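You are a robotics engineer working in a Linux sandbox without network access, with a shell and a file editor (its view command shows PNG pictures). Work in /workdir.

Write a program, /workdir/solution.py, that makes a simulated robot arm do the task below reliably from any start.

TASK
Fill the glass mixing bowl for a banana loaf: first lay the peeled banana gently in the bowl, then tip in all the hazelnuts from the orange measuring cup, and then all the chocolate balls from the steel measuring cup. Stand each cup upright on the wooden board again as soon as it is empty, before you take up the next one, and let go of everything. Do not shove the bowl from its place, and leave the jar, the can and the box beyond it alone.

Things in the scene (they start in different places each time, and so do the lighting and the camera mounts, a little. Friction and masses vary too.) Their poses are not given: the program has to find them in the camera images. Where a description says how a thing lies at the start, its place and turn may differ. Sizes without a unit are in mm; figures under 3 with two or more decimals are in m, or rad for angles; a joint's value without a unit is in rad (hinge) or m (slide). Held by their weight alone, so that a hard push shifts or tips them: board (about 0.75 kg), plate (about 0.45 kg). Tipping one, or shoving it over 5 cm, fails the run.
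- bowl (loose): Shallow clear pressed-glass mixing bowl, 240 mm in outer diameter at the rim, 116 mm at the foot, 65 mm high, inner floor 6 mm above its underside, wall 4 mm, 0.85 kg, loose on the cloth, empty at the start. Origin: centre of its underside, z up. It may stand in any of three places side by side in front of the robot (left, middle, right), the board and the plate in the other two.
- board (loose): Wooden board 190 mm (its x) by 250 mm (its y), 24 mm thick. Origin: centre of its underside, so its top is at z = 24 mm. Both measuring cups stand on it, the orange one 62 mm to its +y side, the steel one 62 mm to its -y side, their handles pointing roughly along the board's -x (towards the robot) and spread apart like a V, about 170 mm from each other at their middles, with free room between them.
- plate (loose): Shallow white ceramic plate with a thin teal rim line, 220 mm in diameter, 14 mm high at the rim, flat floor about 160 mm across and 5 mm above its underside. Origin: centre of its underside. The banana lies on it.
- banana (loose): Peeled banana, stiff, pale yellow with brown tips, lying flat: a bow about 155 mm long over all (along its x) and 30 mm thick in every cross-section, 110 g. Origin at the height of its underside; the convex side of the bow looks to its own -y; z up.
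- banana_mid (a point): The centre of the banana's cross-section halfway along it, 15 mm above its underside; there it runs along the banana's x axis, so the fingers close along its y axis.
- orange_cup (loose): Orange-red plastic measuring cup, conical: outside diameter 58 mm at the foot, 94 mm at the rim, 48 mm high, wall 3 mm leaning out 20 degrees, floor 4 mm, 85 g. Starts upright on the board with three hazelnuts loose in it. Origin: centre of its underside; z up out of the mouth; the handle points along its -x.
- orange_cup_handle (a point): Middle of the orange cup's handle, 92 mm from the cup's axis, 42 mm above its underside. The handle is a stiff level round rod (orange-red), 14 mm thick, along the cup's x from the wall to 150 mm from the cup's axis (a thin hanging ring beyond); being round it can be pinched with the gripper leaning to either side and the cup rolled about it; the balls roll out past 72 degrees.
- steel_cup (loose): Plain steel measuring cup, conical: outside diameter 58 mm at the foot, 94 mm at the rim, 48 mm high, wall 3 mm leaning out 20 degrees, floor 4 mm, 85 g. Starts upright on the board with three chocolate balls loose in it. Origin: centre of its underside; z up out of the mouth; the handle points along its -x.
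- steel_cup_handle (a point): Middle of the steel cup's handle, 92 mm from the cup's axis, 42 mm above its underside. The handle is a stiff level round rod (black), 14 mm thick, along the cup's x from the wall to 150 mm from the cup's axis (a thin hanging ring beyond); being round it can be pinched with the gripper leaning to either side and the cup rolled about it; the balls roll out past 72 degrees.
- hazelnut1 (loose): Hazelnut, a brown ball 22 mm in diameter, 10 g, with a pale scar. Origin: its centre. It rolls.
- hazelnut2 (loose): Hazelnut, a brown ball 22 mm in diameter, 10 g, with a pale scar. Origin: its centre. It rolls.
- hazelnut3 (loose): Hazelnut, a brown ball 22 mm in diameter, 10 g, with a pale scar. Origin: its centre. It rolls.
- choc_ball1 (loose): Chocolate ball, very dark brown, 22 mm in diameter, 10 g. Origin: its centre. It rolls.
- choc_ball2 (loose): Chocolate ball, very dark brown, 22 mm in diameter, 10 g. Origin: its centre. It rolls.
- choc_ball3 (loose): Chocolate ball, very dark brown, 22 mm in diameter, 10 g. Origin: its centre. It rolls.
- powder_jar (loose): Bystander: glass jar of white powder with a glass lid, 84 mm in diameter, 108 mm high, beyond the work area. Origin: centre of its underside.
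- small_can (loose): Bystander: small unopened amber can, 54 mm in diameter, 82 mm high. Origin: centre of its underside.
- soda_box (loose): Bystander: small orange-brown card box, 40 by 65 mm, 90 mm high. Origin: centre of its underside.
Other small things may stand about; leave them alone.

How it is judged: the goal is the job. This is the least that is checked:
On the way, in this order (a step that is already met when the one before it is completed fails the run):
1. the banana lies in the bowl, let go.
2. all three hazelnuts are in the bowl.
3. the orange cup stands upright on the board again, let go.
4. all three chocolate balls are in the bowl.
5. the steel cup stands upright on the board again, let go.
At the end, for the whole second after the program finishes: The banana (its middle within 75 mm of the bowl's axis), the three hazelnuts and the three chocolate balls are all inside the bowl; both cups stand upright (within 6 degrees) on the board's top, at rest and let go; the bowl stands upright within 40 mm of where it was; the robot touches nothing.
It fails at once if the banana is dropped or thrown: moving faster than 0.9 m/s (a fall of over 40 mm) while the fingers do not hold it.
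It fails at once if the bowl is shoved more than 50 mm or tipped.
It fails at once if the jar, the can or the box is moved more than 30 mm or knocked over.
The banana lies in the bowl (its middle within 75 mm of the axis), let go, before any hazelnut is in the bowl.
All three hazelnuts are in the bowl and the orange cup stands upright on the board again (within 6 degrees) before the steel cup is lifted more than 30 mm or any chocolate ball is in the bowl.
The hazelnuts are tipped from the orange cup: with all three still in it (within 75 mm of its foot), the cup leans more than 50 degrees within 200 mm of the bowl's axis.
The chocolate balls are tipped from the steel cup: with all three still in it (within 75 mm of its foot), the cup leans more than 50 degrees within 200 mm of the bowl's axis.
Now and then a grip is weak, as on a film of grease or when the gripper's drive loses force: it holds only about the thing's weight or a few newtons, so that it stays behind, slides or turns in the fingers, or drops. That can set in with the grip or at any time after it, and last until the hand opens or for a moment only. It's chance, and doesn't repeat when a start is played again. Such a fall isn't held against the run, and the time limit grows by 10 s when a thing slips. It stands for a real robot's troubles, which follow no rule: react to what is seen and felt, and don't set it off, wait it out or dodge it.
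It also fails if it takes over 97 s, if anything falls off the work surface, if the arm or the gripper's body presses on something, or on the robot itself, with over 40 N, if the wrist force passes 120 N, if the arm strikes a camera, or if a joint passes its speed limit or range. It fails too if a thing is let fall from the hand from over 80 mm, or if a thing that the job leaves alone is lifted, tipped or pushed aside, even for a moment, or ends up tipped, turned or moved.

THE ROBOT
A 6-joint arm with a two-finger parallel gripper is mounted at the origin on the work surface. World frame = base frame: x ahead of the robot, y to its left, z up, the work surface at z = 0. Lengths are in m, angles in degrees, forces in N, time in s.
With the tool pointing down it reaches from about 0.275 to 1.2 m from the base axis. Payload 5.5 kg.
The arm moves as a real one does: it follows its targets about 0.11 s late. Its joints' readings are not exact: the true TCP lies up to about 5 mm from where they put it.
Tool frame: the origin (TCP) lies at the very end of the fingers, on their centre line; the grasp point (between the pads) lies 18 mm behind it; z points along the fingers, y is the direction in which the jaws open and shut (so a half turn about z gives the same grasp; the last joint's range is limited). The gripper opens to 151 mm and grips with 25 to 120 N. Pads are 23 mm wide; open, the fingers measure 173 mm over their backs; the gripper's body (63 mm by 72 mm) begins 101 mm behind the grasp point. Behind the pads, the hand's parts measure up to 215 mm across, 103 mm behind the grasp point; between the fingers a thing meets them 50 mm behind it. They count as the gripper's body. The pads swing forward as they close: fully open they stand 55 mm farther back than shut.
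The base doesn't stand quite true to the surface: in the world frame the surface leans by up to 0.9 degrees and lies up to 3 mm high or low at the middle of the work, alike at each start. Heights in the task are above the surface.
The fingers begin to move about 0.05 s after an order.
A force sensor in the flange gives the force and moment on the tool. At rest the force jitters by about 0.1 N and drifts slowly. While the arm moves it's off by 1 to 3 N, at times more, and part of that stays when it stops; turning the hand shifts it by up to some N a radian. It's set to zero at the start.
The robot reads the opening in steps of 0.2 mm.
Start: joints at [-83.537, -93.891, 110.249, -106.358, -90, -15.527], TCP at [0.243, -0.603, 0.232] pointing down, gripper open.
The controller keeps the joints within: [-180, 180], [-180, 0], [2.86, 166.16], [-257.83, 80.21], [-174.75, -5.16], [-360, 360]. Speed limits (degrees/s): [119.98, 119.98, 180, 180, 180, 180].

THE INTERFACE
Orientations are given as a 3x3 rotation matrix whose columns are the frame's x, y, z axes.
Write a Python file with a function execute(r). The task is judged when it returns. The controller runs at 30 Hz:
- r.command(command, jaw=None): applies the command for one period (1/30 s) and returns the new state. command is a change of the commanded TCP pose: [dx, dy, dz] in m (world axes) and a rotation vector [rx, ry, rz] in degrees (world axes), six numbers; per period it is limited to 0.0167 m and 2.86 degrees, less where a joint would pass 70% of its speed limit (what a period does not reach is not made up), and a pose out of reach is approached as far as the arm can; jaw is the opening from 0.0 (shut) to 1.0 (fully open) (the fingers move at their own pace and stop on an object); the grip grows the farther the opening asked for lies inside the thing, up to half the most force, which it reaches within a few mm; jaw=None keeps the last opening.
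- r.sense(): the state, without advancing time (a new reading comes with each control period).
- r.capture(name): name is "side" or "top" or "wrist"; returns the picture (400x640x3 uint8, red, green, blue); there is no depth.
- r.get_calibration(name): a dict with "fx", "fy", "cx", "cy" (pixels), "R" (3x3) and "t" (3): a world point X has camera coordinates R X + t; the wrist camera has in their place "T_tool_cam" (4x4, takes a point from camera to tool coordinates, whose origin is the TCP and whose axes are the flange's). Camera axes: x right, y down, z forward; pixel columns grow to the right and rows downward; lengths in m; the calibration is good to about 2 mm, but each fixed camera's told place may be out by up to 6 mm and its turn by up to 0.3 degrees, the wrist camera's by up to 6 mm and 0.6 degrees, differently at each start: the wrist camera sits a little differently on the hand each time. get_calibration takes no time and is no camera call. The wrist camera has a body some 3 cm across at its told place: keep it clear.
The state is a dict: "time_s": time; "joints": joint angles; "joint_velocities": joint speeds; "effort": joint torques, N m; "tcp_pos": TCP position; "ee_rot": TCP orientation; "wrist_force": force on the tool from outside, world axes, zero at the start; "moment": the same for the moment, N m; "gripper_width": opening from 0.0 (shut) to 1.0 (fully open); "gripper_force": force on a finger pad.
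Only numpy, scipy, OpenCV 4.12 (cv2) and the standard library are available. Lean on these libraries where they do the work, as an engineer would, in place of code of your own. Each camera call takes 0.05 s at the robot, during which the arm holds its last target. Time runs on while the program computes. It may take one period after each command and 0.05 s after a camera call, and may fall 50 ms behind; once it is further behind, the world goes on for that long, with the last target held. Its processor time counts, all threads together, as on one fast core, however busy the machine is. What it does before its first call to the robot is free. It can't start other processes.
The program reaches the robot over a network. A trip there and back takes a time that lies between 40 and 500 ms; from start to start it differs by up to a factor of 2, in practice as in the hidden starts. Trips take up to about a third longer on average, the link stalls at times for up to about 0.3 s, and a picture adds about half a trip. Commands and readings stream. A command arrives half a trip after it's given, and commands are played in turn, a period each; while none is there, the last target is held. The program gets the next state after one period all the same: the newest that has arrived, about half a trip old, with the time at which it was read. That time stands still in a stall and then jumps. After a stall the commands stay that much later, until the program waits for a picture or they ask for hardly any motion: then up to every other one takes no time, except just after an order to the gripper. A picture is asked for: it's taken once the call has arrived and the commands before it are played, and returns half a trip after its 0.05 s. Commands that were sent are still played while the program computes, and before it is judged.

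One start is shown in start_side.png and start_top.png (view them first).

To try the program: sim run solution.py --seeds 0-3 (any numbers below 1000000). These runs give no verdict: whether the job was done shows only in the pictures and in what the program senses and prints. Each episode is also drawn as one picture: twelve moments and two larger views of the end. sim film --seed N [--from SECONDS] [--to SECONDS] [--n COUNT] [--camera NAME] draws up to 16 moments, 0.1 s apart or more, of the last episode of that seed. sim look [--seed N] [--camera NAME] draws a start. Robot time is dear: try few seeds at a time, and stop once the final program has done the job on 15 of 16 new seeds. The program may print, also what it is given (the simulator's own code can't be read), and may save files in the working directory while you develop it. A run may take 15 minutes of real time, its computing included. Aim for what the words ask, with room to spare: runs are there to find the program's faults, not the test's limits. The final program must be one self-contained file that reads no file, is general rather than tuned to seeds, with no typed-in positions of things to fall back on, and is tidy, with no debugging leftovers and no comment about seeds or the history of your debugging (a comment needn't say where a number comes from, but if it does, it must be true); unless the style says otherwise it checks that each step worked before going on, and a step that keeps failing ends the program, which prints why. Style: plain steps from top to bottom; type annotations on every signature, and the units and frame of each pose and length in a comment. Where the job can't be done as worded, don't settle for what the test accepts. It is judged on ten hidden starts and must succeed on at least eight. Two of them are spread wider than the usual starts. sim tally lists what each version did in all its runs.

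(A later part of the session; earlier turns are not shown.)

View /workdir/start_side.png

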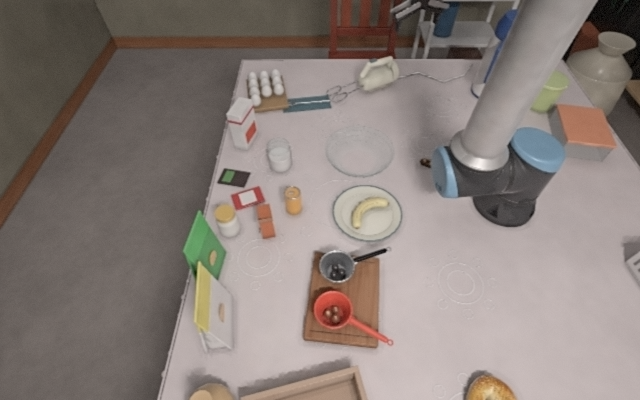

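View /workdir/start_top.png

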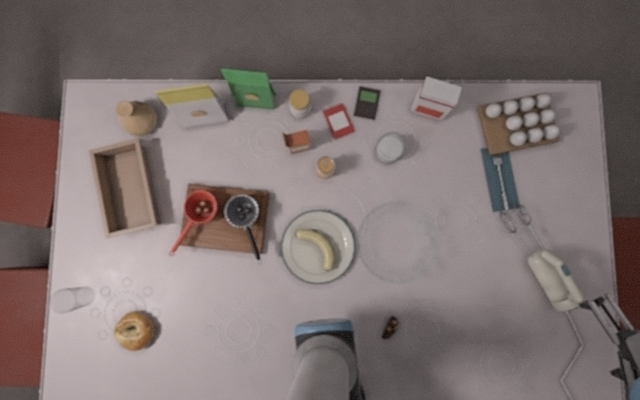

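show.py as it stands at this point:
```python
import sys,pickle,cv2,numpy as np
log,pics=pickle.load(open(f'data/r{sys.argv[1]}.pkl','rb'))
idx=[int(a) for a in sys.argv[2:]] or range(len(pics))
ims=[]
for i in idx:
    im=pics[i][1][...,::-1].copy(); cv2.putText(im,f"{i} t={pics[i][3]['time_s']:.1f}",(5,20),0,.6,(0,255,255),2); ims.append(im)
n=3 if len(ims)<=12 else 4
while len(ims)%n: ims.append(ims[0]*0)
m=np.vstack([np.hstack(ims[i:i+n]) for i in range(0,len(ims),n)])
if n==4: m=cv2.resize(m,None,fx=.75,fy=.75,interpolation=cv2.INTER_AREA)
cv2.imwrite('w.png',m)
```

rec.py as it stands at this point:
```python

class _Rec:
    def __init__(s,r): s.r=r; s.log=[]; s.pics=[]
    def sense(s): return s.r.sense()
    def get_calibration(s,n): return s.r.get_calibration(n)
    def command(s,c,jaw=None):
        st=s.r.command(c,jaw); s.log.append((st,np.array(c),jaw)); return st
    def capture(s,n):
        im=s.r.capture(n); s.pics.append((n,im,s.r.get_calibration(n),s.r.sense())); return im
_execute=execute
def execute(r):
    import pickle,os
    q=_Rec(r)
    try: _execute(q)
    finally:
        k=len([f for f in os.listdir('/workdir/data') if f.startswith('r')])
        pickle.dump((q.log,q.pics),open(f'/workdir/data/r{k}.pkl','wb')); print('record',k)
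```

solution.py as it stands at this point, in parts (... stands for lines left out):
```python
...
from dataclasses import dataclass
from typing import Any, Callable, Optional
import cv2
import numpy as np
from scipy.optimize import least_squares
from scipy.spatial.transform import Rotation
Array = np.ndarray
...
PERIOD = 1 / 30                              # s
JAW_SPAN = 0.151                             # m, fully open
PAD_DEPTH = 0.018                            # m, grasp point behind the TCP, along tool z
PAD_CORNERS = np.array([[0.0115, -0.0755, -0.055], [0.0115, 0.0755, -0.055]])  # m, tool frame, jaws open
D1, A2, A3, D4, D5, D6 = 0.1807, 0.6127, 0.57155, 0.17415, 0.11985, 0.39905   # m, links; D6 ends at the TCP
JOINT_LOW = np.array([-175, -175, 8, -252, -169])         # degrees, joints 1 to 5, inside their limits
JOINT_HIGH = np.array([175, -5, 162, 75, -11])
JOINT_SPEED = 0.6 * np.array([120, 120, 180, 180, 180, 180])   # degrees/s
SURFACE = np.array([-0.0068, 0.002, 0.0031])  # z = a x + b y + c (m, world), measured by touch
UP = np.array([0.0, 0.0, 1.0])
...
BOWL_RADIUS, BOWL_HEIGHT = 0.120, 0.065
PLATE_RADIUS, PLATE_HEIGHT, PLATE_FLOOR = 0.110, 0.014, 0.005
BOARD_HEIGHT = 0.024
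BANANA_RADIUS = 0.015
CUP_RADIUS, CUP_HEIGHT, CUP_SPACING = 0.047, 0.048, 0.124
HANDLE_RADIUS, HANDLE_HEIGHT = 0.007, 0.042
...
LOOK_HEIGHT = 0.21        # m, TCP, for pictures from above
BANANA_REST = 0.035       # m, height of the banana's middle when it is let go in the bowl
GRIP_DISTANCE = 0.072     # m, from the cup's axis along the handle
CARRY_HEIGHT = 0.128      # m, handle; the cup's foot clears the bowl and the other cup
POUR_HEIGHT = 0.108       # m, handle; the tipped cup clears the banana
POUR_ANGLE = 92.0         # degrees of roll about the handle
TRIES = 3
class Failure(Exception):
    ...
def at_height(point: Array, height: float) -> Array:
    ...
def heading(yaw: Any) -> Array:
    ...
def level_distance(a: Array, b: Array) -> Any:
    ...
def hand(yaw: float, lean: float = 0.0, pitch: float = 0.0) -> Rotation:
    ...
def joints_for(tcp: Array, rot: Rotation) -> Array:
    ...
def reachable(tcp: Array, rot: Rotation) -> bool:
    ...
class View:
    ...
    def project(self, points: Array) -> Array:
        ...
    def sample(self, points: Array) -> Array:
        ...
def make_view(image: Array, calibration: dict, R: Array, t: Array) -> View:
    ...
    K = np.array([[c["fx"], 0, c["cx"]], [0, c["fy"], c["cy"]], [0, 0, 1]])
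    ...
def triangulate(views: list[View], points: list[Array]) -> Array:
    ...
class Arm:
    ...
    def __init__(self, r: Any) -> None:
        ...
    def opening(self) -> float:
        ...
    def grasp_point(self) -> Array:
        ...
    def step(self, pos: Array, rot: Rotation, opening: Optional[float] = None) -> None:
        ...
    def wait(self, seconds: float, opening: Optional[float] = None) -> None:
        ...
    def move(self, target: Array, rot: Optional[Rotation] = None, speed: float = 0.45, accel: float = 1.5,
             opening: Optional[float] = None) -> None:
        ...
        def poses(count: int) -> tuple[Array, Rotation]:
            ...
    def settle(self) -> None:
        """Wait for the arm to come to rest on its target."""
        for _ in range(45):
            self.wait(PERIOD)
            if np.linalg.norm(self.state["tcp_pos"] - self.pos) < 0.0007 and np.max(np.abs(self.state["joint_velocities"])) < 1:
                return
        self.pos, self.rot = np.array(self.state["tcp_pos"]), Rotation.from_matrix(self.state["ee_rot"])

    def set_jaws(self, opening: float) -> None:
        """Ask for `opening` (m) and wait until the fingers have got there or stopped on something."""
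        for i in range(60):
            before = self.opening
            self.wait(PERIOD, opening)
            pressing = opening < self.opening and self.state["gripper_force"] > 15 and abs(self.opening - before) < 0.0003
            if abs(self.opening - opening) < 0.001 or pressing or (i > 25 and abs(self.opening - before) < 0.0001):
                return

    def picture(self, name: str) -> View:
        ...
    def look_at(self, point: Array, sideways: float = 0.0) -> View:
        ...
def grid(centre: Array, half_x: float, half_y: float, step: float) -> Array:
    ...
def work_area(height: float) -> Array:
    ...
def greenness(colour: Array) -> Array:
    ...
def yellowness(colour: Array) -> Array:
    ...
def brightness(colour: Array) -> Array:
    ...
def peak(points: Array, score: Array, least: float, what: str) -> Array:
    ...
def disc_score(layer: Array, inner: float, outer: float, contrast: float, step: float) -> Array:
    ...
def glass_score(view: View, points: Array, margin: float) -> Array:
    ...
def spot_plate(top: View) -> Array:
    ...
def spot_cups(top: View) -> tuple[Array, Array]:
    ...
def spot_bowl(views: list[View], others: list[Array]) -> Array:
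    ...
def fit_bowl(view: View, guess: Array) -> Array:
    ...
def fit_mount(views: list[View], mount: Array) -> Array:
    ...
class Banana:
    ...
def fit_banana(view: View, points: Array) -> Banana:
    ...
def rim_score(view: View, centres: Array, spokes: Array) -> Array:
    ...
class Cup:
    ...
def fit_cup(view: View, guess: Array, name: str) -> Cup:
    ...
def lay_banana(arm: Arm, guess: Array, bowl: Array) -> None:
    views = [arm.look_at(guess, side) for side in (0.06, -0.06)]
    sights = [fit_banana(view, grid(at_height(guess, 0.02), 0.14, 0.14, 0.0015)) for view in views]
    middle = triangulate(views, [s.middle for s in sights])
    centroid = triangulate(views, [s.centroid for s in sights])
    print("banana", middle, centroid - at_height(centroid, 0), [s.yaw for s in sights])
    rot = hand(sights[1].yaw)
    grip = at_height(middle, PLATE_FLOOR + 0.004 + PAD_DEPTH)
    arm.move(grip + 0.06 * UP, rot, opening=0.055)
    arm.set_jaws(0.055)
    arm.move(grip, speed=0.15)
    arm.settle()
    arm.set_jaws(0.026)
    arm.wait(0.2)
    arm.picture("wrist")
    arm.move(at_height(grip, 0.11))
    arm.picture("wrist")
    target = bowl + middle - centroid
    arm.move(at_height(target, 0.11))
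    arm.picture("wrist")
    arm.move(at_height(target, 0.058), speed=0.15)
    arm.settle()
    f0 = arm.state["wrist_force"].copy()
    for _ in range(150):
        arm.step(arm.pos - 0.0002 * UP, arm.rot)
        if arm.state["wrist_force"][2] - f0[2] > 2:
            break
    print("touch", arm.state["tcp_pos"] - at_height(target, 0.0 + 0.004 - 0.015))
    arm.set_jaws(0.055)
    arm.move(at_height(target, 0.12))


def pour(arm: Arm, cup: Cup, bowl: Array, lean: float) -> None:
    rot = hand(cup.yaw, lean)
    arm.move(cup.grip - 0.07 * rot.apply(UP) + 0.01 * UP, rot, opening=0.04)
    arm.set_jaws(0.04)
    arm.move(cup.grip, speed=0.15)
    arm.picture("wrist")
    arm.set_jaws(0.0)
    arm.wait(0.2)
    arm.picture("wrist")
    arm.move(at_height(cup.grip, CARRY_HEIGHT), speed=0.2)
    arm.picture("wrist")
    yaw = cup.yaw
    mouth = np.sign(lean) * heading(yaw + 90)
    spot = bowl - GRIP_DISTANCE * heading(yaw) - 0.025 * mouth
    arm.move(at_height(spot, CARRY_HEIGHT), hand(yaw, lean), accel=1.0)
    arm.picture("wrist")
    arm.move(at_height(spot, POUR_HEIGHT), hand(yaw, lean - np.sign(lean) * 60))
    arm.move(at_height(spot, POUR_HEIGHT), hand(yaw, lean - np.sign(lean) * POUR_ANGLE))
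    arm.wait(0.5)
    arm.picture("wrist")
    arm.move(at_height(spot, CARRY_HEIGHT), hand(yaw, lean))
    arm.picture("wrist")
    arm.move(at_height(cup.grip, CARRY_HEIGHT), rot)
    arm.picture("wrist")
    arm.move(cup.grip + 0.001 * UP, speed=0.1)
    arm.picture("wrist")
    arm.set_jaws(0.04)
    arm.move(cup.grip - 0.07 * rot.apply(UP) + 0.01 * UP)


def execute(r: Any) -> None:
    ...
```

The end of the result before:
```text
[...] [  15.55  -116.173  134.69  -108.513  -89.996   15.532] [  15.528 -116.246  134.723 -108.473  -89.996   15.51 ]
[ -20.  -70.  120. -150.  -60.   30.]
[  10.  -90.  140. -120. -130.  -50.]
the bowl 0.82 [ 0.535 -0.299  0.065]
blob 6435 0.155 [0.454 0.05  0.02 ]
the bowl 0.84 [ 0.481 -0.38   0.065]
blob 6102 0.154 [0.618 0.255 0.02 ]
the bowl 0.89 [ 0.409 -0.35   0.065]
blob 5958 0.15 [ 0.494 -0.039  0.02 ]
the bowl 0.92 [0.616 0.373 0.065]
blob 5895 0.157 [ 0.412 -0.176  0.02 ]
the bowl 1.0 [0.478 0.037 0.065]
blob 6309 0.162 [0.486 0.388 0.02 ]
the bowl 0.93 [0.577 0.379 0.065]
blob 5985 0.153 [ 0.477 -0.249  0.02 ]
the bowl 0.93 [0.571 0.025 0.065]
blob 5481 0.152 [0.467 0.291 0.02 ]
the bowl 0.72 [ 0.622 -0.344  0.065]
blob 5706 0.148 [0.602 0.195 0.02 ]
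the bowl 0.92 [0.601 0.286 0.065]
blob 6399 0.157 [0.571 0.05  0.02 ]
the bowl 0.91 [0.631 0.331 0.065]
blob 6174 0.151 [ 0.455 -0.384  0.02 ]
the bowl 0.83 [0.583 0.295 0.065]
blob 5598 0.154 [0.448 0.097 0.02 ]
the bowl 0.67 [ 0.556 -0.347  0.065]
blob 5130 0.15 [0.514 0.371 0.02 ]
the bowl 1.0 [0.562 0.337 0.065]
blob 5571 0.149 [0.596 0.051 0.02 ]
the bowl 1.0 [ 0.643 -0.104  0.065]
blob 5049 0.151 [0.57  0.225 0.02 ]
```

```bash
cd /workdir; cat solution.py rec.py > dev.py; time sim run dev.py --seeds 0; python3 show.py 2 $(seq 5 28)
```

View /workdir/w.png

```text
seed 0: ran (67.96 s, 0.18 s of it while the program computed)
  peaks (forces smoothed over 0.04 s; joint_speed as a share of its limit): {'wrist_N': 13.31, 'joint_speed': 0.59}
  printed:
    the plate 1.0 [0.451 0.046 0.014]
    the orange cup 0.92 [0.589 0.388 0.072]
    the steel cup 0.91 [0.592 0.259 0.072]
    the bowl 0.83 [ 0.535 -0.299  0.065]
    the fingertips 0.53 [1. 6.]
    the fingertips 0.48 [6. 4.]
    mount [ 1.2 -1.4  3.6] [-0. -1.  0.  1.]
    the bowl's rim 1.0 [ 0.531  -0.315   0.0639]
    blob 5600 0.153 [0.45  0.045 0.02 ]
    blob 5560 0.152 [0.449 0.045 0.02 ]
    banana [0.4559879  0.03271285 0.0177069 ] [0.         0.         0.01771696] [np.float64(29.30067815366006), np.float64(29.239952126616316)]
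    touch [ 1.48955448e-04 -2.37977668e-05  2.57280215e-02]
    the orange cup's rim 0.56 [0.589  0.3775 0.0719]
    the orange cup's rim 0.57 [0.5882 0.3775 0.0719]
    the orange cup's handle 0.74 [  0.5239   0.4101   0.0659 -24.5   ]
    the steel cup's rim 0.59 [0.595  0.256  0.0716]
    the steel cup's rim 0.6 [0.5954 0.2568 0.0716]
    the steel cup's handle 0.96 [ 0.5314  0.2239  0.0656 28.    ]
    record 2
seed 0 drawn, picture: /workdir/pics/film_17_0.png
1 run

real	1m2.327s
user	0m0.013s
sys	0m0.008s
```

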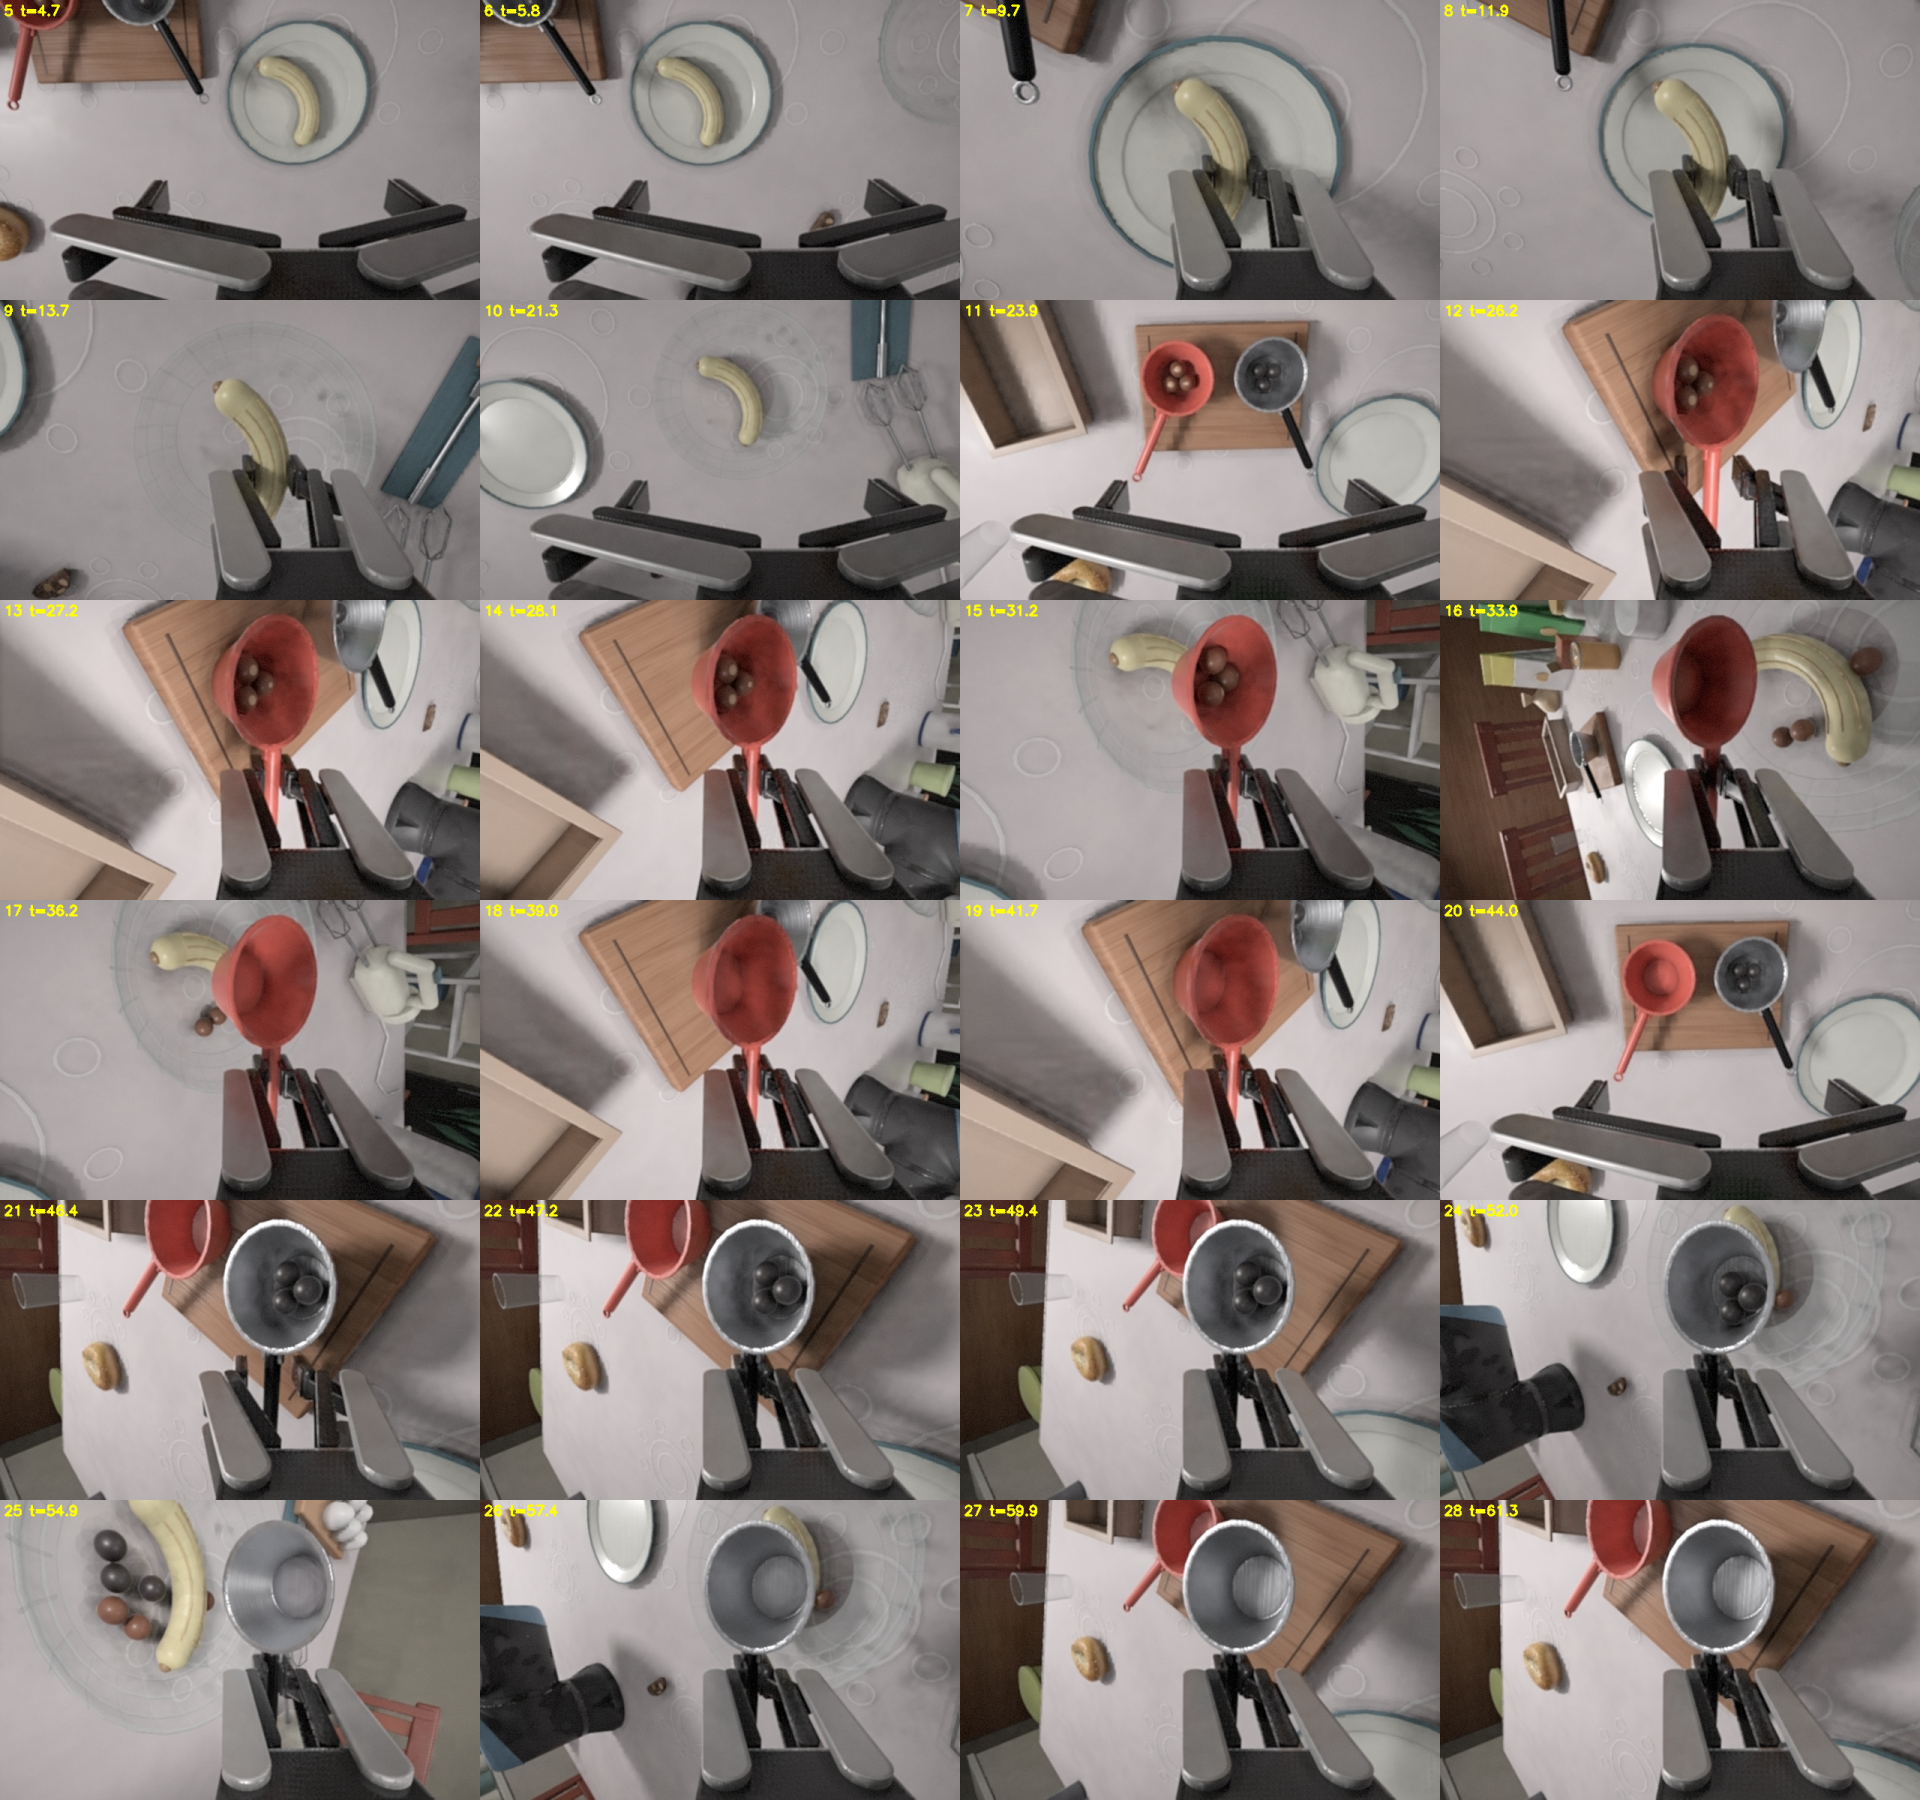

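```bash
cd /workdir; cat > tl.py <<'E'
import pickle,numpy as np,sys
np.set_printoptions(precision=2,suppress=True,linewidth=200)
log,pics=pickle.load(open(f'data/r{sys.argv[1]}.pkl','rb'))
a,b,k=float(sys.argv[2]),float(sys.argv[3]),int(sys.argv[4])
p=np.array([0.24338479, -0.60272682,  0.23200744])
for i,(s,c,j) in enumerate(log):
    p=p+c[:3]
    if a<s['time_s']<b and i%k==0: print(f"{s['time_s']:.2f}",(s['tcp_pos']*1000).round(),((s['tcp_pos']-p)*1000).round(1),f"v{abs(s['joint_velocities']).max():.1f}",s['wrist_force'].round(1),(s['moment']@s['ee_rot']).round(2),f"w{s['gripper_width']*151:.1f} f{s['gripper_force']:.1f}",j and round(j*151))
E
python3 tl.py 2 8.5 12 2; python3 tl.py 2 26 42 6
```

```text
8.57 [457.  32.  10.] [ 0.6 -0.2  0.5] v0.1 [-13.1  -8.   11.6] [ 0.69 -1.32 -0.09] w28.8 f57.7 None
8.63 [457.  32.  10.] [ 0.6 -0.2  0.5] v0.2 [-13.1  -8.1  11.4] [ 0.69 -1.32 -0.1 ] w28.8 f57.7 None
8.70 [457.  32.  10.] [ 0.6 -0.2  0.5] v0.3 [-13.1  -8.   11.5] [ 0.7  -1.31 -0.1 ] w28.8 f57.7 None
8.77 [457.  32.  10.] [ 0.6 -0.2  0.5] v0.2 [-13.2  -8.1  11.5] [ 0.7  -1.32 -0.08] w28.8 f57.7 None
8.83 [457.  32.  10.] [ 0.6 -0.2  0.5] v0.2 [-13.2  -8.1  11.6] [ 0.69 -1.31 -0.08] w28.8 f57.7 None
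8.90 [457.  32.  10.] [ 0.6 -0.2  0.5] v0.1 [-13.3  -8.   11.4] [ 0.7  -1.32 -0.08] w28.8 f57.7 None
8.97 [457.  32.  10.] [ 0.6 -0.2  0.5] v0.1 [-13.3  -8.1  11.6] [ 0.69 -1.32 -0.09] w28.8 f57.7 None
9.03 [457.  32.  10.] [ 0.6 -0.2  0.5] v0.2 [-13.1  -8.1  11.6] [ 0.69 -1.32 -0.08] w28.8 f57.7 None
9.10 [457.  32.  10.] [ 0.6 -0.2  0.5] v0.2 [-13.2  -7.9  11.6] [ 0.7  -1.32 -0.09] w28.8 f57.7 None
9.17 [457.  32.  10.] [ 0.6 -0.2  0.5] v0.2 [-13.2  -8.1  11.6] [ 0.71 -1.32 -0.09] w28.8 f57.7 None
9.23 [457.  32.  10.] [ 0.6 -0.2  0.5] v0.1 [-13.3  -8.1  11.5] [ 0.69 -1.31 -0.09] w28.8 f57.7 None
9.30 [457.  32.  10.] [ 0.6 -0.2  0.5] v0.1 [-13.2  -8.1  11.6] [ 0.69 -1.32 -0.08] w28.8 f57.7 None
9.37 [457.  32.  10.] [ 0.6 -0.2  0.5] v0.2 [-13.   -8.2  11.5] [ 0.7  -1.32 -0.09] w28.8 f57.7 None
9.43 [457.  32.  10.] [ 0.6 -0.2  0.5] v0.1 [-13.1  -8.2  11.6] [ 0.7  -1.32 -0.07] w28.8 f57.7 None
9.45 [457.  32.  10.] [ 0.6 -0.2  0.5] v0.2 [-13.2  -8.1  11.4] [ 0.7  -1.32 -0.08] w28.8 f57.7 None
9.77 [457.  32.  10.] [ 0.6 -0.2 -0.3] v0.1 [-13.4  -8.1  11.6] [ 0.7  -1.32 -0.07] w28.8 f57.7 None
9.83 [457.  32.  10.] [ 0.6 -0.2 -6.4] v0.2 [-13.3  -8.2  11.7] [ 0.69 -1.32 -0.08] w28.8 f57.7 None
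9.90 [457.  33.  10.] [  0.6  -0.2 -17.7] v1.7 [-9.1 -8.4  2.4] [-0.38  0.03 -0.08] w28.8 f58.6 None
9.97 [456.  33.  12.] [  0.   -0.  -30.6] v11.5 [-11.8  -8.1  -3.8] [-0.06 -0.46 -0.13] w28.5 f58.9 None
10.03 [455.  33.  18.] [ -0.3   0.1 -40.2] v22.3 [-10.4  -6.7  -4.2] [-0.08 -0.45 -0.11] w28.5 f58.9 None
10.10 [455.  33.  29.] [ -0.2   0.  -43.8] v30.7 [-9.9 -8.2 -2.4] [-0.09 -0.43 -0.11] w28.5 f58.9 None
10.17 [455.  33.  44.] [  0.   -0.  -40.7] v34.4 [-11.2  -6.9  -2.1] [-0.1  -0.43 -0.1 ] w28.5 f58.9 None
10.23 [456.  33.  59.] [  0.3  -0.1 -31.4] v32.8 [-12.   -7.1  -0.3] [-0.09 -0.42 -0.11] w28.5 f58.9 None
10.30 [456.  33.  74.] [  0.5  -0.1 -18. ] v26.7 [-10.5  -8.7   1. ] [-0.09 -0.45 -0.12] w28.5 f58.9 None
10.37 [456.  33.  84.] [ 0.6 -0.2 -7.4] v16.8 [-10.7  -8.8   0.6] [-0.09 -0.44 -0.11] w28.5 f58.9 None
10.43 [456.  33.  90.] [ 0.7 -0.2 -1.9] v6.6 [-10.3  -8.1   0.6] [-0.1  -0.43 -0.12] w28.5 f58.9 None
10.50 [456.  33.  91.] [ 0.4 -0.1 -0.2] v2.2 [-10.6  -8.   -0.4] [-0.08 -0.44 -0.12] w28.5 f58.9 None
10.57 [456.  33.  92.] [ 0.1 -0.   0. ] v0.6 [-10.8  -8.2  -1.1] [-0.06 -0.44 -0.13] w28.5 f58.9 None
10.63 [455.  33.  92.] [ 0. -0. -0.] v0.2 [-10.5  -8.3  -0.9] [-0.08 -0.45 -0.12] w28.5 f58.9 None
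10.70 [455.  33.  91.] [-0.  0. -0.] v0.2 [-10.4  -8.1  -1. ] [-0.09 -0.43 -0.12] w28.5 f58.9 None
10.77 [455.  33.  91.] [-0.1  0.  -0.1] v0.2 [-10.6  -8.   -0.9] [-0.07 -0.43 -0.13] w28.5 f58.9 None
10.83 [455.  33.  91.] [-0.1  0.  -0.1] v0.1 [-10.6  -8.2  -1. ] [-0.09 -0.44 -0.12] w28.5 f58.9 None
10.90 [455.  33.  91.] [-0.1  0.  -0.1] v0.1 [-10.5  -8.   -0.9] [-0.1  -0.43 -0.12] w28.5 f58.9 None
10.97 [455.  33.  91.] [-0.1  0.  -0.1] v0.2 [-10.7  -8.1  -0.9] [-0.08 -0.44 -0.12] w28.5 f58.9 None
11.03 [455.  33.  91.] [-0.1  0.  -0.1] v0.2 [-10.6  -8.2  -0.9] [-0.1  -0.43 -0.12] w28.5 f58.9 None
11.10 [455.  33.  91.] [-0.1  0.  -0.1] v0.2 [-10.6  -8.3  -0.9] [-0.09 -0.44 -0.12] w28.5 f58.9 None
11.17 [455.  33.  91.] [-0.1  0.  -0.1] v0.2 [-10.7  -8.1  -0.9] [-0.09 -0.43 -0.12] w28.5 f58.9 None
11.23 [455.  33.  91.] [-0.1  0.  -0.1] v0.1 [-10.5  -8.   -1. ] [-0.09 -0.43 -0.12] w28.5 f58.9 None
11.30 [455.  33.  91.] [-0.1  0.  -0.1] v0.1 [-10.5  -8.1  -0.9] [-0.1  -0.44 -0.12] w28.5 f58.9 None
11.37 [455.  33.  91.] [-0.1  0.  -0.1] v0.2 [-10.7  -8.1  -0.9] [-0.08 -0.45 -0.13] w28.5 f58.9 None
11.43 [455.  33.  91.] [-0.1  0.  -0.1] v0.1 [-10.6  -7.9  -0.9] [-0.08 -0.44 -0.11] w28.5 f58.9 None
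11.50 [455.  33.  91.] [-0.1  0.  -0.1] v0.1 [-10.7  -8.   -1. ] [-0.09 -0.43 -0.12] w28.5 f58.9 None
11.57 [455.  33.  91.] [-0.1  0.  -0.1] v0.1 [-10.6  -8.1  -1. ] [-0.08 -0.45 -0.13] w28.5 f58.9 None
11.63 [455.  33.  91.] [-0.1  0.  -0.1] v0.2 [-10.7  -8.2  -0.8] [-0.1  -0.44 -0.12] w28.5 f58.9 None
11.70 [455.  33.  91.] [-0.1  0.  -0.1] v0.1 [-10.6  -8.1  -1.2] [-0.09 -0.42 -0.12] w28.5 f58.9 None
11.77 [455.  33.  91.] [-0.1  0.  -0.1] v0.2 [-10.6  -8.2  -1.1] [-0.08 -0.44 -0.12] w28.5 f58.9 None
26.29 [519. 400.  52.] [0. 0. 0.] v0.1 [-7.1 -2.6 -2.6] [ 1.94 -0.2  -0.01] w40.1 f0.0 0.0
26.49 [519. 400.  52.] [-0. -0.  0.] v0.2 [-8.3 -2.2  0.7] [ 1.17 -0.53  0.05] w11.5 f34.2 0.0
26.69 [519. 400.  52.] [0.1 0.  0.2] v0.2 [-7.8 -2.4 -0.6] [ 1.38 -0.36  0.02] w9.7 f60.7 None
27.27 [519. 400.  52.] [ 0. -0. -6.] v0.1 [-7.1 -2.8 -2.3] [ 1.87 -0.17 -0.02] w13.9 f1.7 None
27.48 [519. 399.  61.] [ -0.4  -0.2 -32.3] v10.2 [-7.9 -2.1 -4.7] [ 2.3  -0.27 -0.06] w9.1 f64.3 None
27.68 [519. 400.  94.] [ -0.    0.  -20.9] v15.5 [-7.9 -2.4 -4.4] [ 2.13 -0.25 -0.06] w9.1 f64.4 None
27.88 [520. 400. 114.] [ 0.3  0.3 -0.7] v2.1 [-7.4 -2.8 -3.2] [ 2.1  -0.26 -0.06] w9.1 f64.4 None
28.26 [519. 400. 115.] [ 0.3  5.2 -0.1] v0.2 [-7.5 -2.2 -4.4] [ 2.24 -0.27 -0.05] w9.1 f64.4 None
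28.42 [519. 395. 115.] [ 2.  28.3 -0.1] v6.6 [-8.  -1.5 -3.5] [ 2.37 -0.33 -0.06] w9.1 f64.4 None
28.42 [519. 395. 115.] [ 5.5 76.7  0. ] v6.6 [-8.  -1.5 -3.5] [ 2.37 -0.33 -0.06] w9.1 f64.4 None
28.86 [517. 372. 114.] [  8.5 119.1   0. ] v13.8 [-7.5 -0.6 -3.6] [ 2.5  -0.4  -0.08] w9.1 f64.4 None
29.06 [514. 328. 114.] [ 11.3 155.2   0.1] v25.1 [-7.1 -1.  -2.8] [ 2.33 -0.32 -0.07] w9.1 f64.4 None
29.26 [510. 265. 114.] [ 13.1 179.1   0.3] v29.9 [-8.  -2.2 -3.4] [ 2.31 -0.31 -0.07] w9.1 f64.4 None
29.46 [505. 187. 114.] [ 14.1 190.4   0.3] v31.3 [-8.  -1.4 -3.4] [ 2.27 -0.28 -0.07] w9.1 f64.4 None
29.66 [498. 101. 114.] [ 14.1 188.4   0.3] v36.7 [-7.  -2.1 -4.8] [ 2.21 -0.25 -0.07] w9.1 f64.4 None
29.86 [492.  12. 114.] [ 13.  173.3   0.2] v43.5 [-7.2 -1.5 -4.4] [ 2.17 -0.25 -0.06] w9.1 f64.4 None
30.06 [486. -73. 114.] [ 11.  146.1   0. ] v46.3 [-7.8 -3.3 -3.6] [ 2.13 -0.23 -0.07] w9.1 f64.4 None
30.15 [ 483. -109.  114.] [ 11.1 148.    0. ] v45.7 [-8.8 -3.3 -3.5] [ 2.13 -0.21 -0.07] w9.1 f64.4 None
30.46 [ 476. -209.  114.] [ 4.8 63.4 -0. ] v33.4 [-7.1 -4.1 -4.4] [ 2.07 -0.17 -0.06] w9.1 f64.4 None
30.66 [ 473. -251.  113.] [ 1.6 22.  -0.1] v20.1 [-7.6 -3.8 -3.7] [ 2.04 -0.2  -0.08] w9.1 f64.4 None
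30.86 [ 471. -271.  113.] [ 0.   2.3 -0.1] v5.3 [-7.7 -3.3 -3.9] [ 2.05 -0.18 -0.07] w9.1 f64.5 None
31.25 [ 471. -273.  113.] [-0.1 -0.   0.1] v0.1 [-7.2 -2.6 -4.2] [ 2.2  -0.26 -0.08] w9.1 f64.5 None
31.45 [ 471. -273.  113.] [-0.8 -1.2  2.8] v14.9 [-7.2 -2.  -3.8] [ 2.25 -0.24 -0.07] w9.1 f64.5 None
31.65 [ 471. -271.  109.] [-1.9 -2.7  5. ] v51.2 [-6.4 -0.9 -3.5] [ 1.93 -0.24 -0.08] w9.1 f64.5 None
31.85 [ 473. -268.  103.] [-2.5 -3.8  5. ] v74.9 [-6.8  0.  -2.1] [ 1.1  -0.3  -0.06] w9.1 f64.5 None
32.05 [ 475. -263.   97.] [-2.4 -3.6  3.5] v72.5 [-6.8 -0.8 -0. ] [ 0.09 -0.25 -0.05] w9.1 f64.5 None
32.25 [ 477. -260.   93.] [-1.6 -2.3  1.6] v48.0 [-6.4 -1.8 -0.6] [-0.83 -0.24 -0.04] w9.1 f64.5 None
32.45 [ 478. -258.   91.] [-0.6 -0.8  0.1] v18.1 [-7.3 -2.2  0.2] [-1.41 -0.24 -0.04] w9.1 f64.6 None
32.65 [ 478. -257.   90.] [-0.9 -1.7 -0.9] v13.4 [-6.  -0.7  1.6] [-1.21 -0.24 -0.02] w9.1 f64.6 None
32.85 [ 479. -254.   91.] [-1.3 -2.1 -2. ] v37.1 [-6.8 -1.1  1.7] [-1.64 -0.26 -0.04] w9.1 f64.7 None
33.05 [ 480. -252.   93.] [-1.1 -1.6 -2.4] v44.1 [-6.8 -1.9  2.6] [-2.31 -0.22 -0.03] w9.1 f64.7 None
33.25 [ 481. -250.   95.] [-0.5 -0.5 -1.1] v26.4 [-6.4 -2.4  2.3] [-2.76 -0.21 -0.04] w9.1 f64.7 None
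33.45 [ 482. -250.   96.] [-0.2 -0.1 -0.3] v1.8 [-7.2 -2.   3.3] [-2.73 -0.21 -0.04] w9.1 f64.7 None
33.65 [ 482. -250.   96.] [-0.  -0.  -0.1] v0.2 [-7.  -2.   3.3] [-2.69 -0.22 -0.04] w9.1 f64.7 None
34.04 [ 482. -249.   96.] [ 0.   0.1 -0. ] v0.1 [-7.  -2.1  3.3] [-2.7  -0.21 -0.04] w9.1 f64.7 None
34.24 [ 482. -250.   96.] [ 0.3  0.9 -0.1] v11.4 [-7.2 -2.7  2.6] [-2.78 -0.2  -0.05] w9.1 f64.7 None
34.44 [ 481. -251.   96.] [ 0.7  2.1 -0.5] v29.9 [-7.6 -2.6  2.3] [-2.58 -0.21 -0.04] w9.1 f64.8 None
34.64 [ 480. -253.   96.] [ 1.2  3.4 -1.4] v44.3 [-7.2 -1.9  2.3] [-2.12 -0.22 -0.03] w9.1 f64.8 None
34.84 [ 478. -256.   97.] [ 1.4  4.3 -2.8] v53.1 [-7.1 -1.   1.5] [-1.45 -0.22 -0.05] w9.1 f64.8 None
35.04 [ 476. -260.   99.] [ 1.3  4.5 -4.2] v66.4 [-6.1 -1.  -0.2] [-0.54 -0.22 -0.04] w9.1 f64.9 None
35.24 [ 474. -265.  102.] [ 1.1  3.9 -4.9] v73.0 [-6.5 -1.4 -0.3] [ 0.41 -0.23 -0.04] w9.1 f64.9 None
35.44 [ 473. -268.  106.] [ 0.6  2.8 -4.4] v62.9 [-7.2 -1.7 -2.7] [ 1.27 -0.24 -0.05] w9.1 f64.8 None
35.64 [ 471. -271.  110.] [ 0.2  1.6 -2.9] v41.9 [-6.2 -1.5 -3.8] [ 1.87 -0.23 -0.05] w9.1 f64.8 None
35.84 [ 471. -272.  113.] [-0.1  0.6 -1. ] v16.6 [-7.1 -1.5 -4.5] [ 2.18 -0.25 -0.05] w9.1 f64.8 None
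36.04 [ 471. -273.  113.] [-0.1  0.2 -0.3] v0.8 [-7.1 -2.5 -3.4] [ 2.13 -0.22 -0.06] w9.1 f64.8 None
36.42 [ 471. -272.  114.] [ -0.9 -11.3  -0.1] v2.0 [-7.6 -3.3 -3.8] [ 2.03 -0.2  -0.06] w9.1 f64.8 None
36.62 [ 472. -260.  114.] [ -2.4 -32.9  -0.2] v15.5 [-7.8 -4.  -4.2] [ 1.95 -0.19 -0.05] w9.1 f64.8 None
36.83 [ 475. -224.  114.] [ -3.7 -52.6  -0.2] v29.6 [-7.4 -4.  -3.6] [ 1.98 -0.18 -0.05] w9.1 f64.8 None
37.02 [ 479. -169.  114.] [ -4.7 -68.6  -0.3] v40.5 [-5.9 -4.  -3.5] [ 2.   -0.19 -0.05] w9.1 f64.8 None
37.23 [484. -98. 114.] [ -5.3 -79.8  -0.4] v46.0 [-6.9 -4.8 -3.2] [ 2.03 -0.19 -0.05] w9.1 f64.8 None
37.42 [490. -15. 114.] [ -5.5 -85.5  -0.3] v44.7 [-6.8 -3.4 -4.1] [ 2.07 -0.22 -0.05] w9.1 f64.8 None
37.62 [497.  73. 114.] [ -5.4 -85.2  -0.2] v38.9 [-8.7 -3.5 -4.7] [ 2.14 -0.24 -0.05] w9.1 f64.8 None
37.83 [503. 161. 114.] [ -5.  -78.9  -0.1] v32.0 [-8.1 -2.  -3.3] [ 2.17 -0.25 -0.05] w9.1 f64.8 None
38.02 [508. 242. 114.] [ -4.3 -67.   -0.1] v30.8 [-8.4 -1.4 -3.1] [ 2.2  -0.27 -0.04] w9.1 f64.8 None
38.23 [513. 310. 114.] [ -3.3 -50.4  -0.1] v26.8 [-8.4 -2.3 -3.1] [ 2.25 -0.28 -0.05] w9.1 f64.8 None
38.42 [517. 361. 115.] [ -2.  -30.3  -0. ] v19.8 [-7.4 -2.9 -2.7] [ 2.24 -0.28 -0.05] w9.1 f64.8 None
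38.62 [519. 391. 115.] [-0.6 -8.4 -0.1] v9.5 [-7.4 -1.9 -4.4] [ 2.29 -0.3  -0.04] w9.1 f64.8 None
38.83 [519. 399. 115.] [-0.1 -0.2 -0.1] v0.6 [-7.3 -2.7 -3.9] [ 2.14 -0.24 -0.05] w9.1 f64.8 None
39.21 [519. 400. 114.] [-0.  0.  6.] v0.9 [-7.5 -2.8 -3.3] [ 2.08 -0.24 -0.04] w9.1 f64.8 None
39.41 [519. 400. 107.] [ 0.1  0.1 15. ] v5.8 [-7.3 -3.1 -2.8] [ 2.08 -0.23 -0.04] w9.1 f64.8 None
39.61 [519. 400.  91.] [ 0.   0.1 18.7] v8.5 [-6.9 -2.  -2.8] [ 2.11 -0.24 -0.06] w9.1 f64.8 None
39.81 [519. 400.  72.] [-0.  -0.  14.5] v8.2 [-8.4 -3.5 -4. ] [ 2.17 -0.25 -0.05] w9.1 f64.8 None
40.01 [519. 399.  57.] [-0.1 -0.1  4.3] v4.2 [-7.3 -2.7 -4.2] [ 2.22 -0.24 -0.04] w9.1 f64.8 None
40.21 [519. 399.  54.] [ 0.1 -0.1  0.7] v0.2 [-10.   -2.9   9.4] [-1.51 -0.82  0.3 ] w9.1 f66.2 None
40.41 [519. 400.  54.] [ 0.1 -0.   0.7] v0.2 [-10.5  -3.    9.4] [-1.58 -0.91  0.3 ] w9.1 f66.2 None
40.61 [519. 400.  54.] [ 0.1 -0.   0.7] v0.2 [-10.3  -3.1   9.3] [-1.6  -0.91  0.3 ] w9.1 f66.2 None
40.81 [519. 400.  54.] [ 0.1 -0.   0.7] v0.2 [-10.2  -3.1   9.4] [-1.58 -0.91  0.3 ] w9.1 f66.2 None
41.01 [519. 400.  54.] [ 0.1 -0.   0.7] v0.2 [-10.5  -2.9   9.5] [-1.6  -0.91  0.31] w9.1 f66.2 None
41.21 [519. 400.  54.] [ 0.1 -0.   0.7] v0.1 [-10.4  -3.1   9.4] [-1.6 -0.9  0.3] w9.1 f66.2 None
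41.41 [519. 400.  54.] [ 0.1 -0.   0.7] v0.1 [-10.4  -2.9   9.6] [-1.59 -0.91  0.29] w9.1 f66.2 None
41.79 [519. 400.  54.] [ 0.1 -0.   0.7] v0.2 [-10.5  -2.9   9.5] [-1.58 -0.91  0.3 ] w9.1 f66.2 40
41.99 [519. 400.  53.] [-0.  0.  0.] v0.2 [-7.2 -2.5 -2.5] [ 1.95 -0.21 -0.01] w38.1 f0.0 40
```

```bash
cd /workdir; python3 - <<'E'
s=open('solution.py').read()
a=s.index('        for _ in range(45):'); b=s.index('    def set_jaws')
s=s[:a]+'''        for _ in range(30):
            if np.linalg.norm(self.state["tcp_pos"] - self.pos) < 0.002 and np.max(np.abs(self.state["joint_velocities"])) < 1.5:
                return
            self.wait(PERIOD)

'''+s[b:]
s=s.replace('''def pour(arm: Arm, cup: Cup, bowl: Array, lean: float) -> None:
    rot = hand(cup.yaw, lean)
''','''def roomy(grip: Array, rot: Rotation) -> bool:
    """The pose is in reach and keeps the wrist well away from the arm's own base."""
    wrist = grip + (PAD_DEPTH - D6) * rot.apply(UP)
    return reachable(grip + PAD_DEPTH * rot.apply(UP), rot) and np.hypot(*wrist[:2]) > 0.33


def choose_lean(cup: Cup, bowl: Array) -> tuple[float, float]:
    """Lean and pitch of the hand for taking the handle, clear of the bowl's rim."""
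    rim = bowl + BOWL_RADIUS * heading(np.arange(0, 360, 3))
    outward = np.sign(cup.yaw) or 1.0
    for lean, pitch in ((40, 0), (-40, 0), (-35, 12), (25, 0), (-30, 20), (15, 0)):
        rot = hand(cup.yaw, outward * lean, pitch)
        x, y, z = rot.inv().apply(rim - cup.grip).T        # m, tool axes, from the grasp point
        half_width = np.where(z < -0.017, 0.062, 0.041)
        if roomy(cup.grip, rot) and not np.any((np.abs(x) < 0.045) & (np.abs(y) < half_width) & (z < 0.028)):
            return outward * lean, pitch
    raise Failure("no way to reach the handle")


def pour(arm: Arm, cup: Cup, bowl: Array, lean: float) -> None:
    lean, pitch = choose_lean(cup, bowl)
    print("lean", lean, pitch)
    rot = hand(cup.yaw, lean)
''')
s=s.replace("at_height(target, 0.058)","at_height(target, 0.034)").replace("cup.grip + 0.001 * UP","cup.grip + 0.003 * UP")
open('solution.py','w').write(s)
E
cat > ev.py <<'E'
import pickle,numpy as np,sys
for k in sys.argv[1:]:
    log,pics=pickle.load(open(f'data/r{k}.pkl','rb')); jaw=1; last=None; out=[]
    for s,c,j in log:
        if j is not None: jaw=j
        cur=(round(s['gripper_width']*151),round(s['gripper_force']/10)*10) if jaw<.2 else None
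        if cur!=last and (cur is None or cur[0]<32): out.append(f"{s['time_s']:.2f}:{cur[0]}/{s['gripper_force']:.0f}" if cur else '\n  ')
        last=cur
    print(k,' '.join(out))
E
cat solution.py rec.py > dev.py; time sim run dev.py --seeds 1-8 | grep -vE "the (plate|orange|steel|finger|bowl)|blob"; python3 ev.py $(seq 2 10)
```

```text
seed 1: ran (54.8 s, 0.17 s of it while the program computed)
  peaks (forces smoothed over 0.04 s; joint_speed as a share of its limit): {'wrist_N': 14.1, 'joint_speed': 0.6}
  printed:
    mount [0.4 4.1 3. ] [-0. -1.  0.  1.]
    banana [0.62526312 0.23022686 0.01850836] [0.        0.        0.0205988] [np.float64(-8.272055989929484), np.float64(-8.659749956706065)]
    touch [ 1.75076214e-06 -2.51587082e-05  1.57796983e-02]
    lean -40.0 0
    lean 40.0 0
    record 6
seed 2: ran (51.36 s, 0.1 s of it while the program computed)
  peaks (forces smoothed over 0.04 s; joint_speed as a share of its limit): {'wrist_N': 12.61, 'joint_speed': 0.54}
  printed:
    mount [ 2.4 -1.1  2.1] [ 0.  1. -0. -1.]
    banana [ 0.47388523 -0.26807386  0.01990338] [0.         0.         0.02108356] [np.float64(19.092941256032205), np.float64(19.16857593465747)]
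    touch [-4.74811138e-05 -4.54631255e-05  2.63864471e-02]
    lean 40.0 0
    lean 40.0 0
    record 5
seed 3: ran (51.07 s, 0.17 s of it while the program computed)
  peaks (forces smoothed over 0.04 s; joint_speed as a share of its limit): {'wrist_N': 12.93, 'joint_speed': 0.59}
  printed:
    mount [-2.4  0.   4.7] [-0.  -0.2  0.   0.2]
    banana [0.50161374 0.38327404 0.01958772] [0.         0.         0.01902014] [np.float64(65.45135136776676), np.float64(65.71506813379608)]
    touch [ 0.00012561 -0.00017694  0.02627826]
    lean -40.0 0
    lean 40.0 0
    record 3
seed 4: ran (51.53 s, 0.1 s of it while the program computed)
  peaks (forces smoothed over 0.04 s; joint_speed as a share of its limit): {'wrist_N': 13.41, 'joint_speed': 0.52}
  printed:
    mount [-3.2  0.  -2. ] [-0.  -0.8  0.   0.8]
    banana [ 0.42804466 -0.18537125  0.02416964] [0.         0.         0.02300283] [np.float64(69.18680190860806), np.float64(70.04135587429721)]
    touch [ 1.41033292e-04 -4.17540705e-05  2.63233386e-02]
    lean 40.0 0
    lean 40.0 0
    record 4
seed 5: stopped at 42.34 s: the program stopped with an error, or used up its computing time (42.34 s, 0.08 s of it while the program computed)
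  peaks (forces smoothed over 0.04 s; joint_speed as a share of its limit): {'wrist_N': 14.34, 'joint_speed': 0.58}
  printed:
    Traceback (most recent call last):
      File "/workdir/dev.py", line 498, in execute
        try: _execute(q)
             ~~~~~~~~^^^
      File "/workdir/dev.py", line 482, in execute
        pour(arm, cup, bowl, lean)
        ~~~~^^^^^^^^^^^^^^^^^^^^^^
      File "/workdir/dev.py", line 456, in pour
        arm.move(at_height(spot, POUR_HEIGHT), hand(yaw, lean - np.sign(lean) * POUR_ANGLE))
        ~~~~~~~~^^^^^^^^^^^^^^^^^^^^^^^^^^^^^^^^^^^^^^^^^^^^^^^^^^^^^^^^^^^^^^^^^^^^^^^^^^^^
      File "/workdir/dev.py", line 171, in move
        raise Failure(f"the way to {np.round(target, 3)} is out of the arm's reach")
    program.Failure: the way to [ 0.357 -0.421  0.108] is out of the arm's reach
    mount [-6.  -1.5 -0.3] [-0.  1.  0. -1.]
    banana [ 0.49015472 -0.05658134  0.01842122] [0.         0.         0.01937635] [np.float64(-28.347492326280893), np.float64(-28.25619334521616)]
    touch [1.11337179e-05 3.06321002e-05 2.61255640e-02]
    lean -40.0 0
    lean 40.0 0
    record 7
seed 6: ran (48.7 s, 0.14 s of it while the program computed)
  peaks (forces smoothed over 0.04 s; joint_speed as a share of its limit): {'wrist_N': 14.21, 'joint_speed': 0.54}
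  printed:
    mount [-1.9 -1.6  6.4] [-0.  -0.5  0.   0.5]
    banana [0.46700149 0.28008998 0.01814033] [0.         0.         0.01785815] [np.float64(-28.4067018751161), np.float64(-28.33039559870147)]
    touch [ 0.00050597 -0.00023866  0.02633717]
    lean -40.0 0
    lean 40.0 0
    record 8
seed 7: ran (57.07 s, 0.15 s of it while the program computed)
  peaks (forces smoothed over 0.04 s; joint_speed as a share of its limit): {'wrist_N': 15.91, 'joint_speed': 0.57}
  printed:
    mount [-2.   1.6  3.9] [-0.  -0.5  0.   0.5]
    banana [0.5638734  0.03722031 0.0162477 ] [0.         0.         0.01731664] [np.float64(-44.294499489848), np.float64(-44.25916044672662)]
    touch [7.44775495e-05 1.26423228e-05 1.57630591e-02]
    lean -40.0 0
    lean 40.0 0
    record 9
seed 8: ran (49.86 s, 0.14 s of it while the program computed)
  peaks (forces smoothed over 0.04 s; joint_speed as a share of its limit): {'wrist_N': 16.99, 'joint_speed': 0.58}
  printed:
    mount [-0.6  1.7  4. ] [ 0.  1. -0. -1.]
    banana [0.60060094 0.1797059  0.0184849 ] [0.         0.         0.01834333] [np.float64(-9.391013779671738), np.float64(-9.636575937826336)]
    touch [ 0.00028723 -0.00042793  0.02718235]
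    lean -40.0 0
    lean -40.0 0
    record 10
seed 1 drawn, picture: /workdir/pics/film_25_1.png
seed 2 drawn, picture: /workdir/pics/film_25_2.png
seed 3 drawn, picture: /workdir/pics/film_25_3.png
seed 4 drawn, picture: /workdir/pics/film_25_4.png
seed 5 drawn, picture: /workdir/pics/film_25_5.png
seed 6 drawn, picture: /workdir/pics/film_25_6.png
seed 7 drawn, picture: /workdir/pics/film_25_7.png
seed 8 drawn, picture: /workdir/pics/film_25_8.png
8 run
2 7.80:29/58 
   26.39:27/0 26.43:22/0 26.46:16/0 26.49:12/34 26.52:10/61 26.73:11/52 26.76:13/15 26.79:14/5 27.44:9/65 40.08:9/65 
   46.61:31/0 46.64:26/0 46.67:20/0 46.71:15/1 46.74:11/48 46.77:10/62 
  
3 8.62:29/58 
   19.38:27/0 19.41:22/0 19.44:16/0 19.48:12/35 19.51:10/61 
   34.93:27/0 34.97:22/0 35.00:16/0 35.03:12/33 35.07:10/62 
  
4 10.37:29/57 
   21.68:27/0 21.72:22/0 21.75:16/0 21.78:12/34 21.82:10/61 24.43:9/62 
   36.27:27/0 36.31:22/0 36.34:16/0 36.38:12/32 36.41:10/62 
  
5 9.85:30/47 9.88:29/58 
   20.93:28/0 20.97:23/0 21.00:18/0 21.03:13/18 21.07:10/61 
   35.89:28/0 35.92:23/0 35.96:18/0 35.99:13/17 36.02:10/62 36.23:10/53 36.26:13/16 36.44:14/4 36.67:9/66 
  
6 8.43:29/59 8.66:31/32 9.14:31/3 9.18:28/4 9.21:26/0 
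   21.82:31/0 21.86:26/0 21.89:20/0 21.93:15/0 21.96:11/50 21.99:10/61 
   38.03:27/0 38.07:22/0 38.10:16/0 38.13:12/32 38.17:10/62 
  
7 7.54:29/58 
   19.16:27/0 19.18:23/0 19.22:18/0 19.26:12/34 19.28:10/61 
   37.26:27/0 37.28:23/0 37.32:18/0 37.36:12/32 37.39:10/62
8 7.87:29/58 
   17.69:27/0 17.73:22/0 17.76:16/0 17.78:13/19 17.82:10/61 
   32.77:27/0 32.80:22/0 32.83:16/0 32.87:12/32 32.90:10/62 
  
9 8.71:30/48 8.74:29/58 8.97:31/21 9.47:28/1 9.51:26/0 
   21.92:28/0 21.95:23/0 21.98:18/0 22.02:13/19 22.05:10/61 22.48:12/30 22.74:10/64 33.73:10/65 
   38.70:28/0 38.73:23/0 38.77:18/0 38.80:13/17 38.83:10/62 
  
10 8.16:30/47 8.19:29/57 11.18:30/32 11.25:30/31 11.28:28/60 
   19.01:28/0 19.04:23/0 19.07:18/0 19.11:13/19 19.14:10/61 
   34.48:28/0 34.52:23/0 34.55:18/0 34.58:13/19 34.62:10/62 
  

real	1m56.656s
user	0m0.024s
sys	0m0.004s
```

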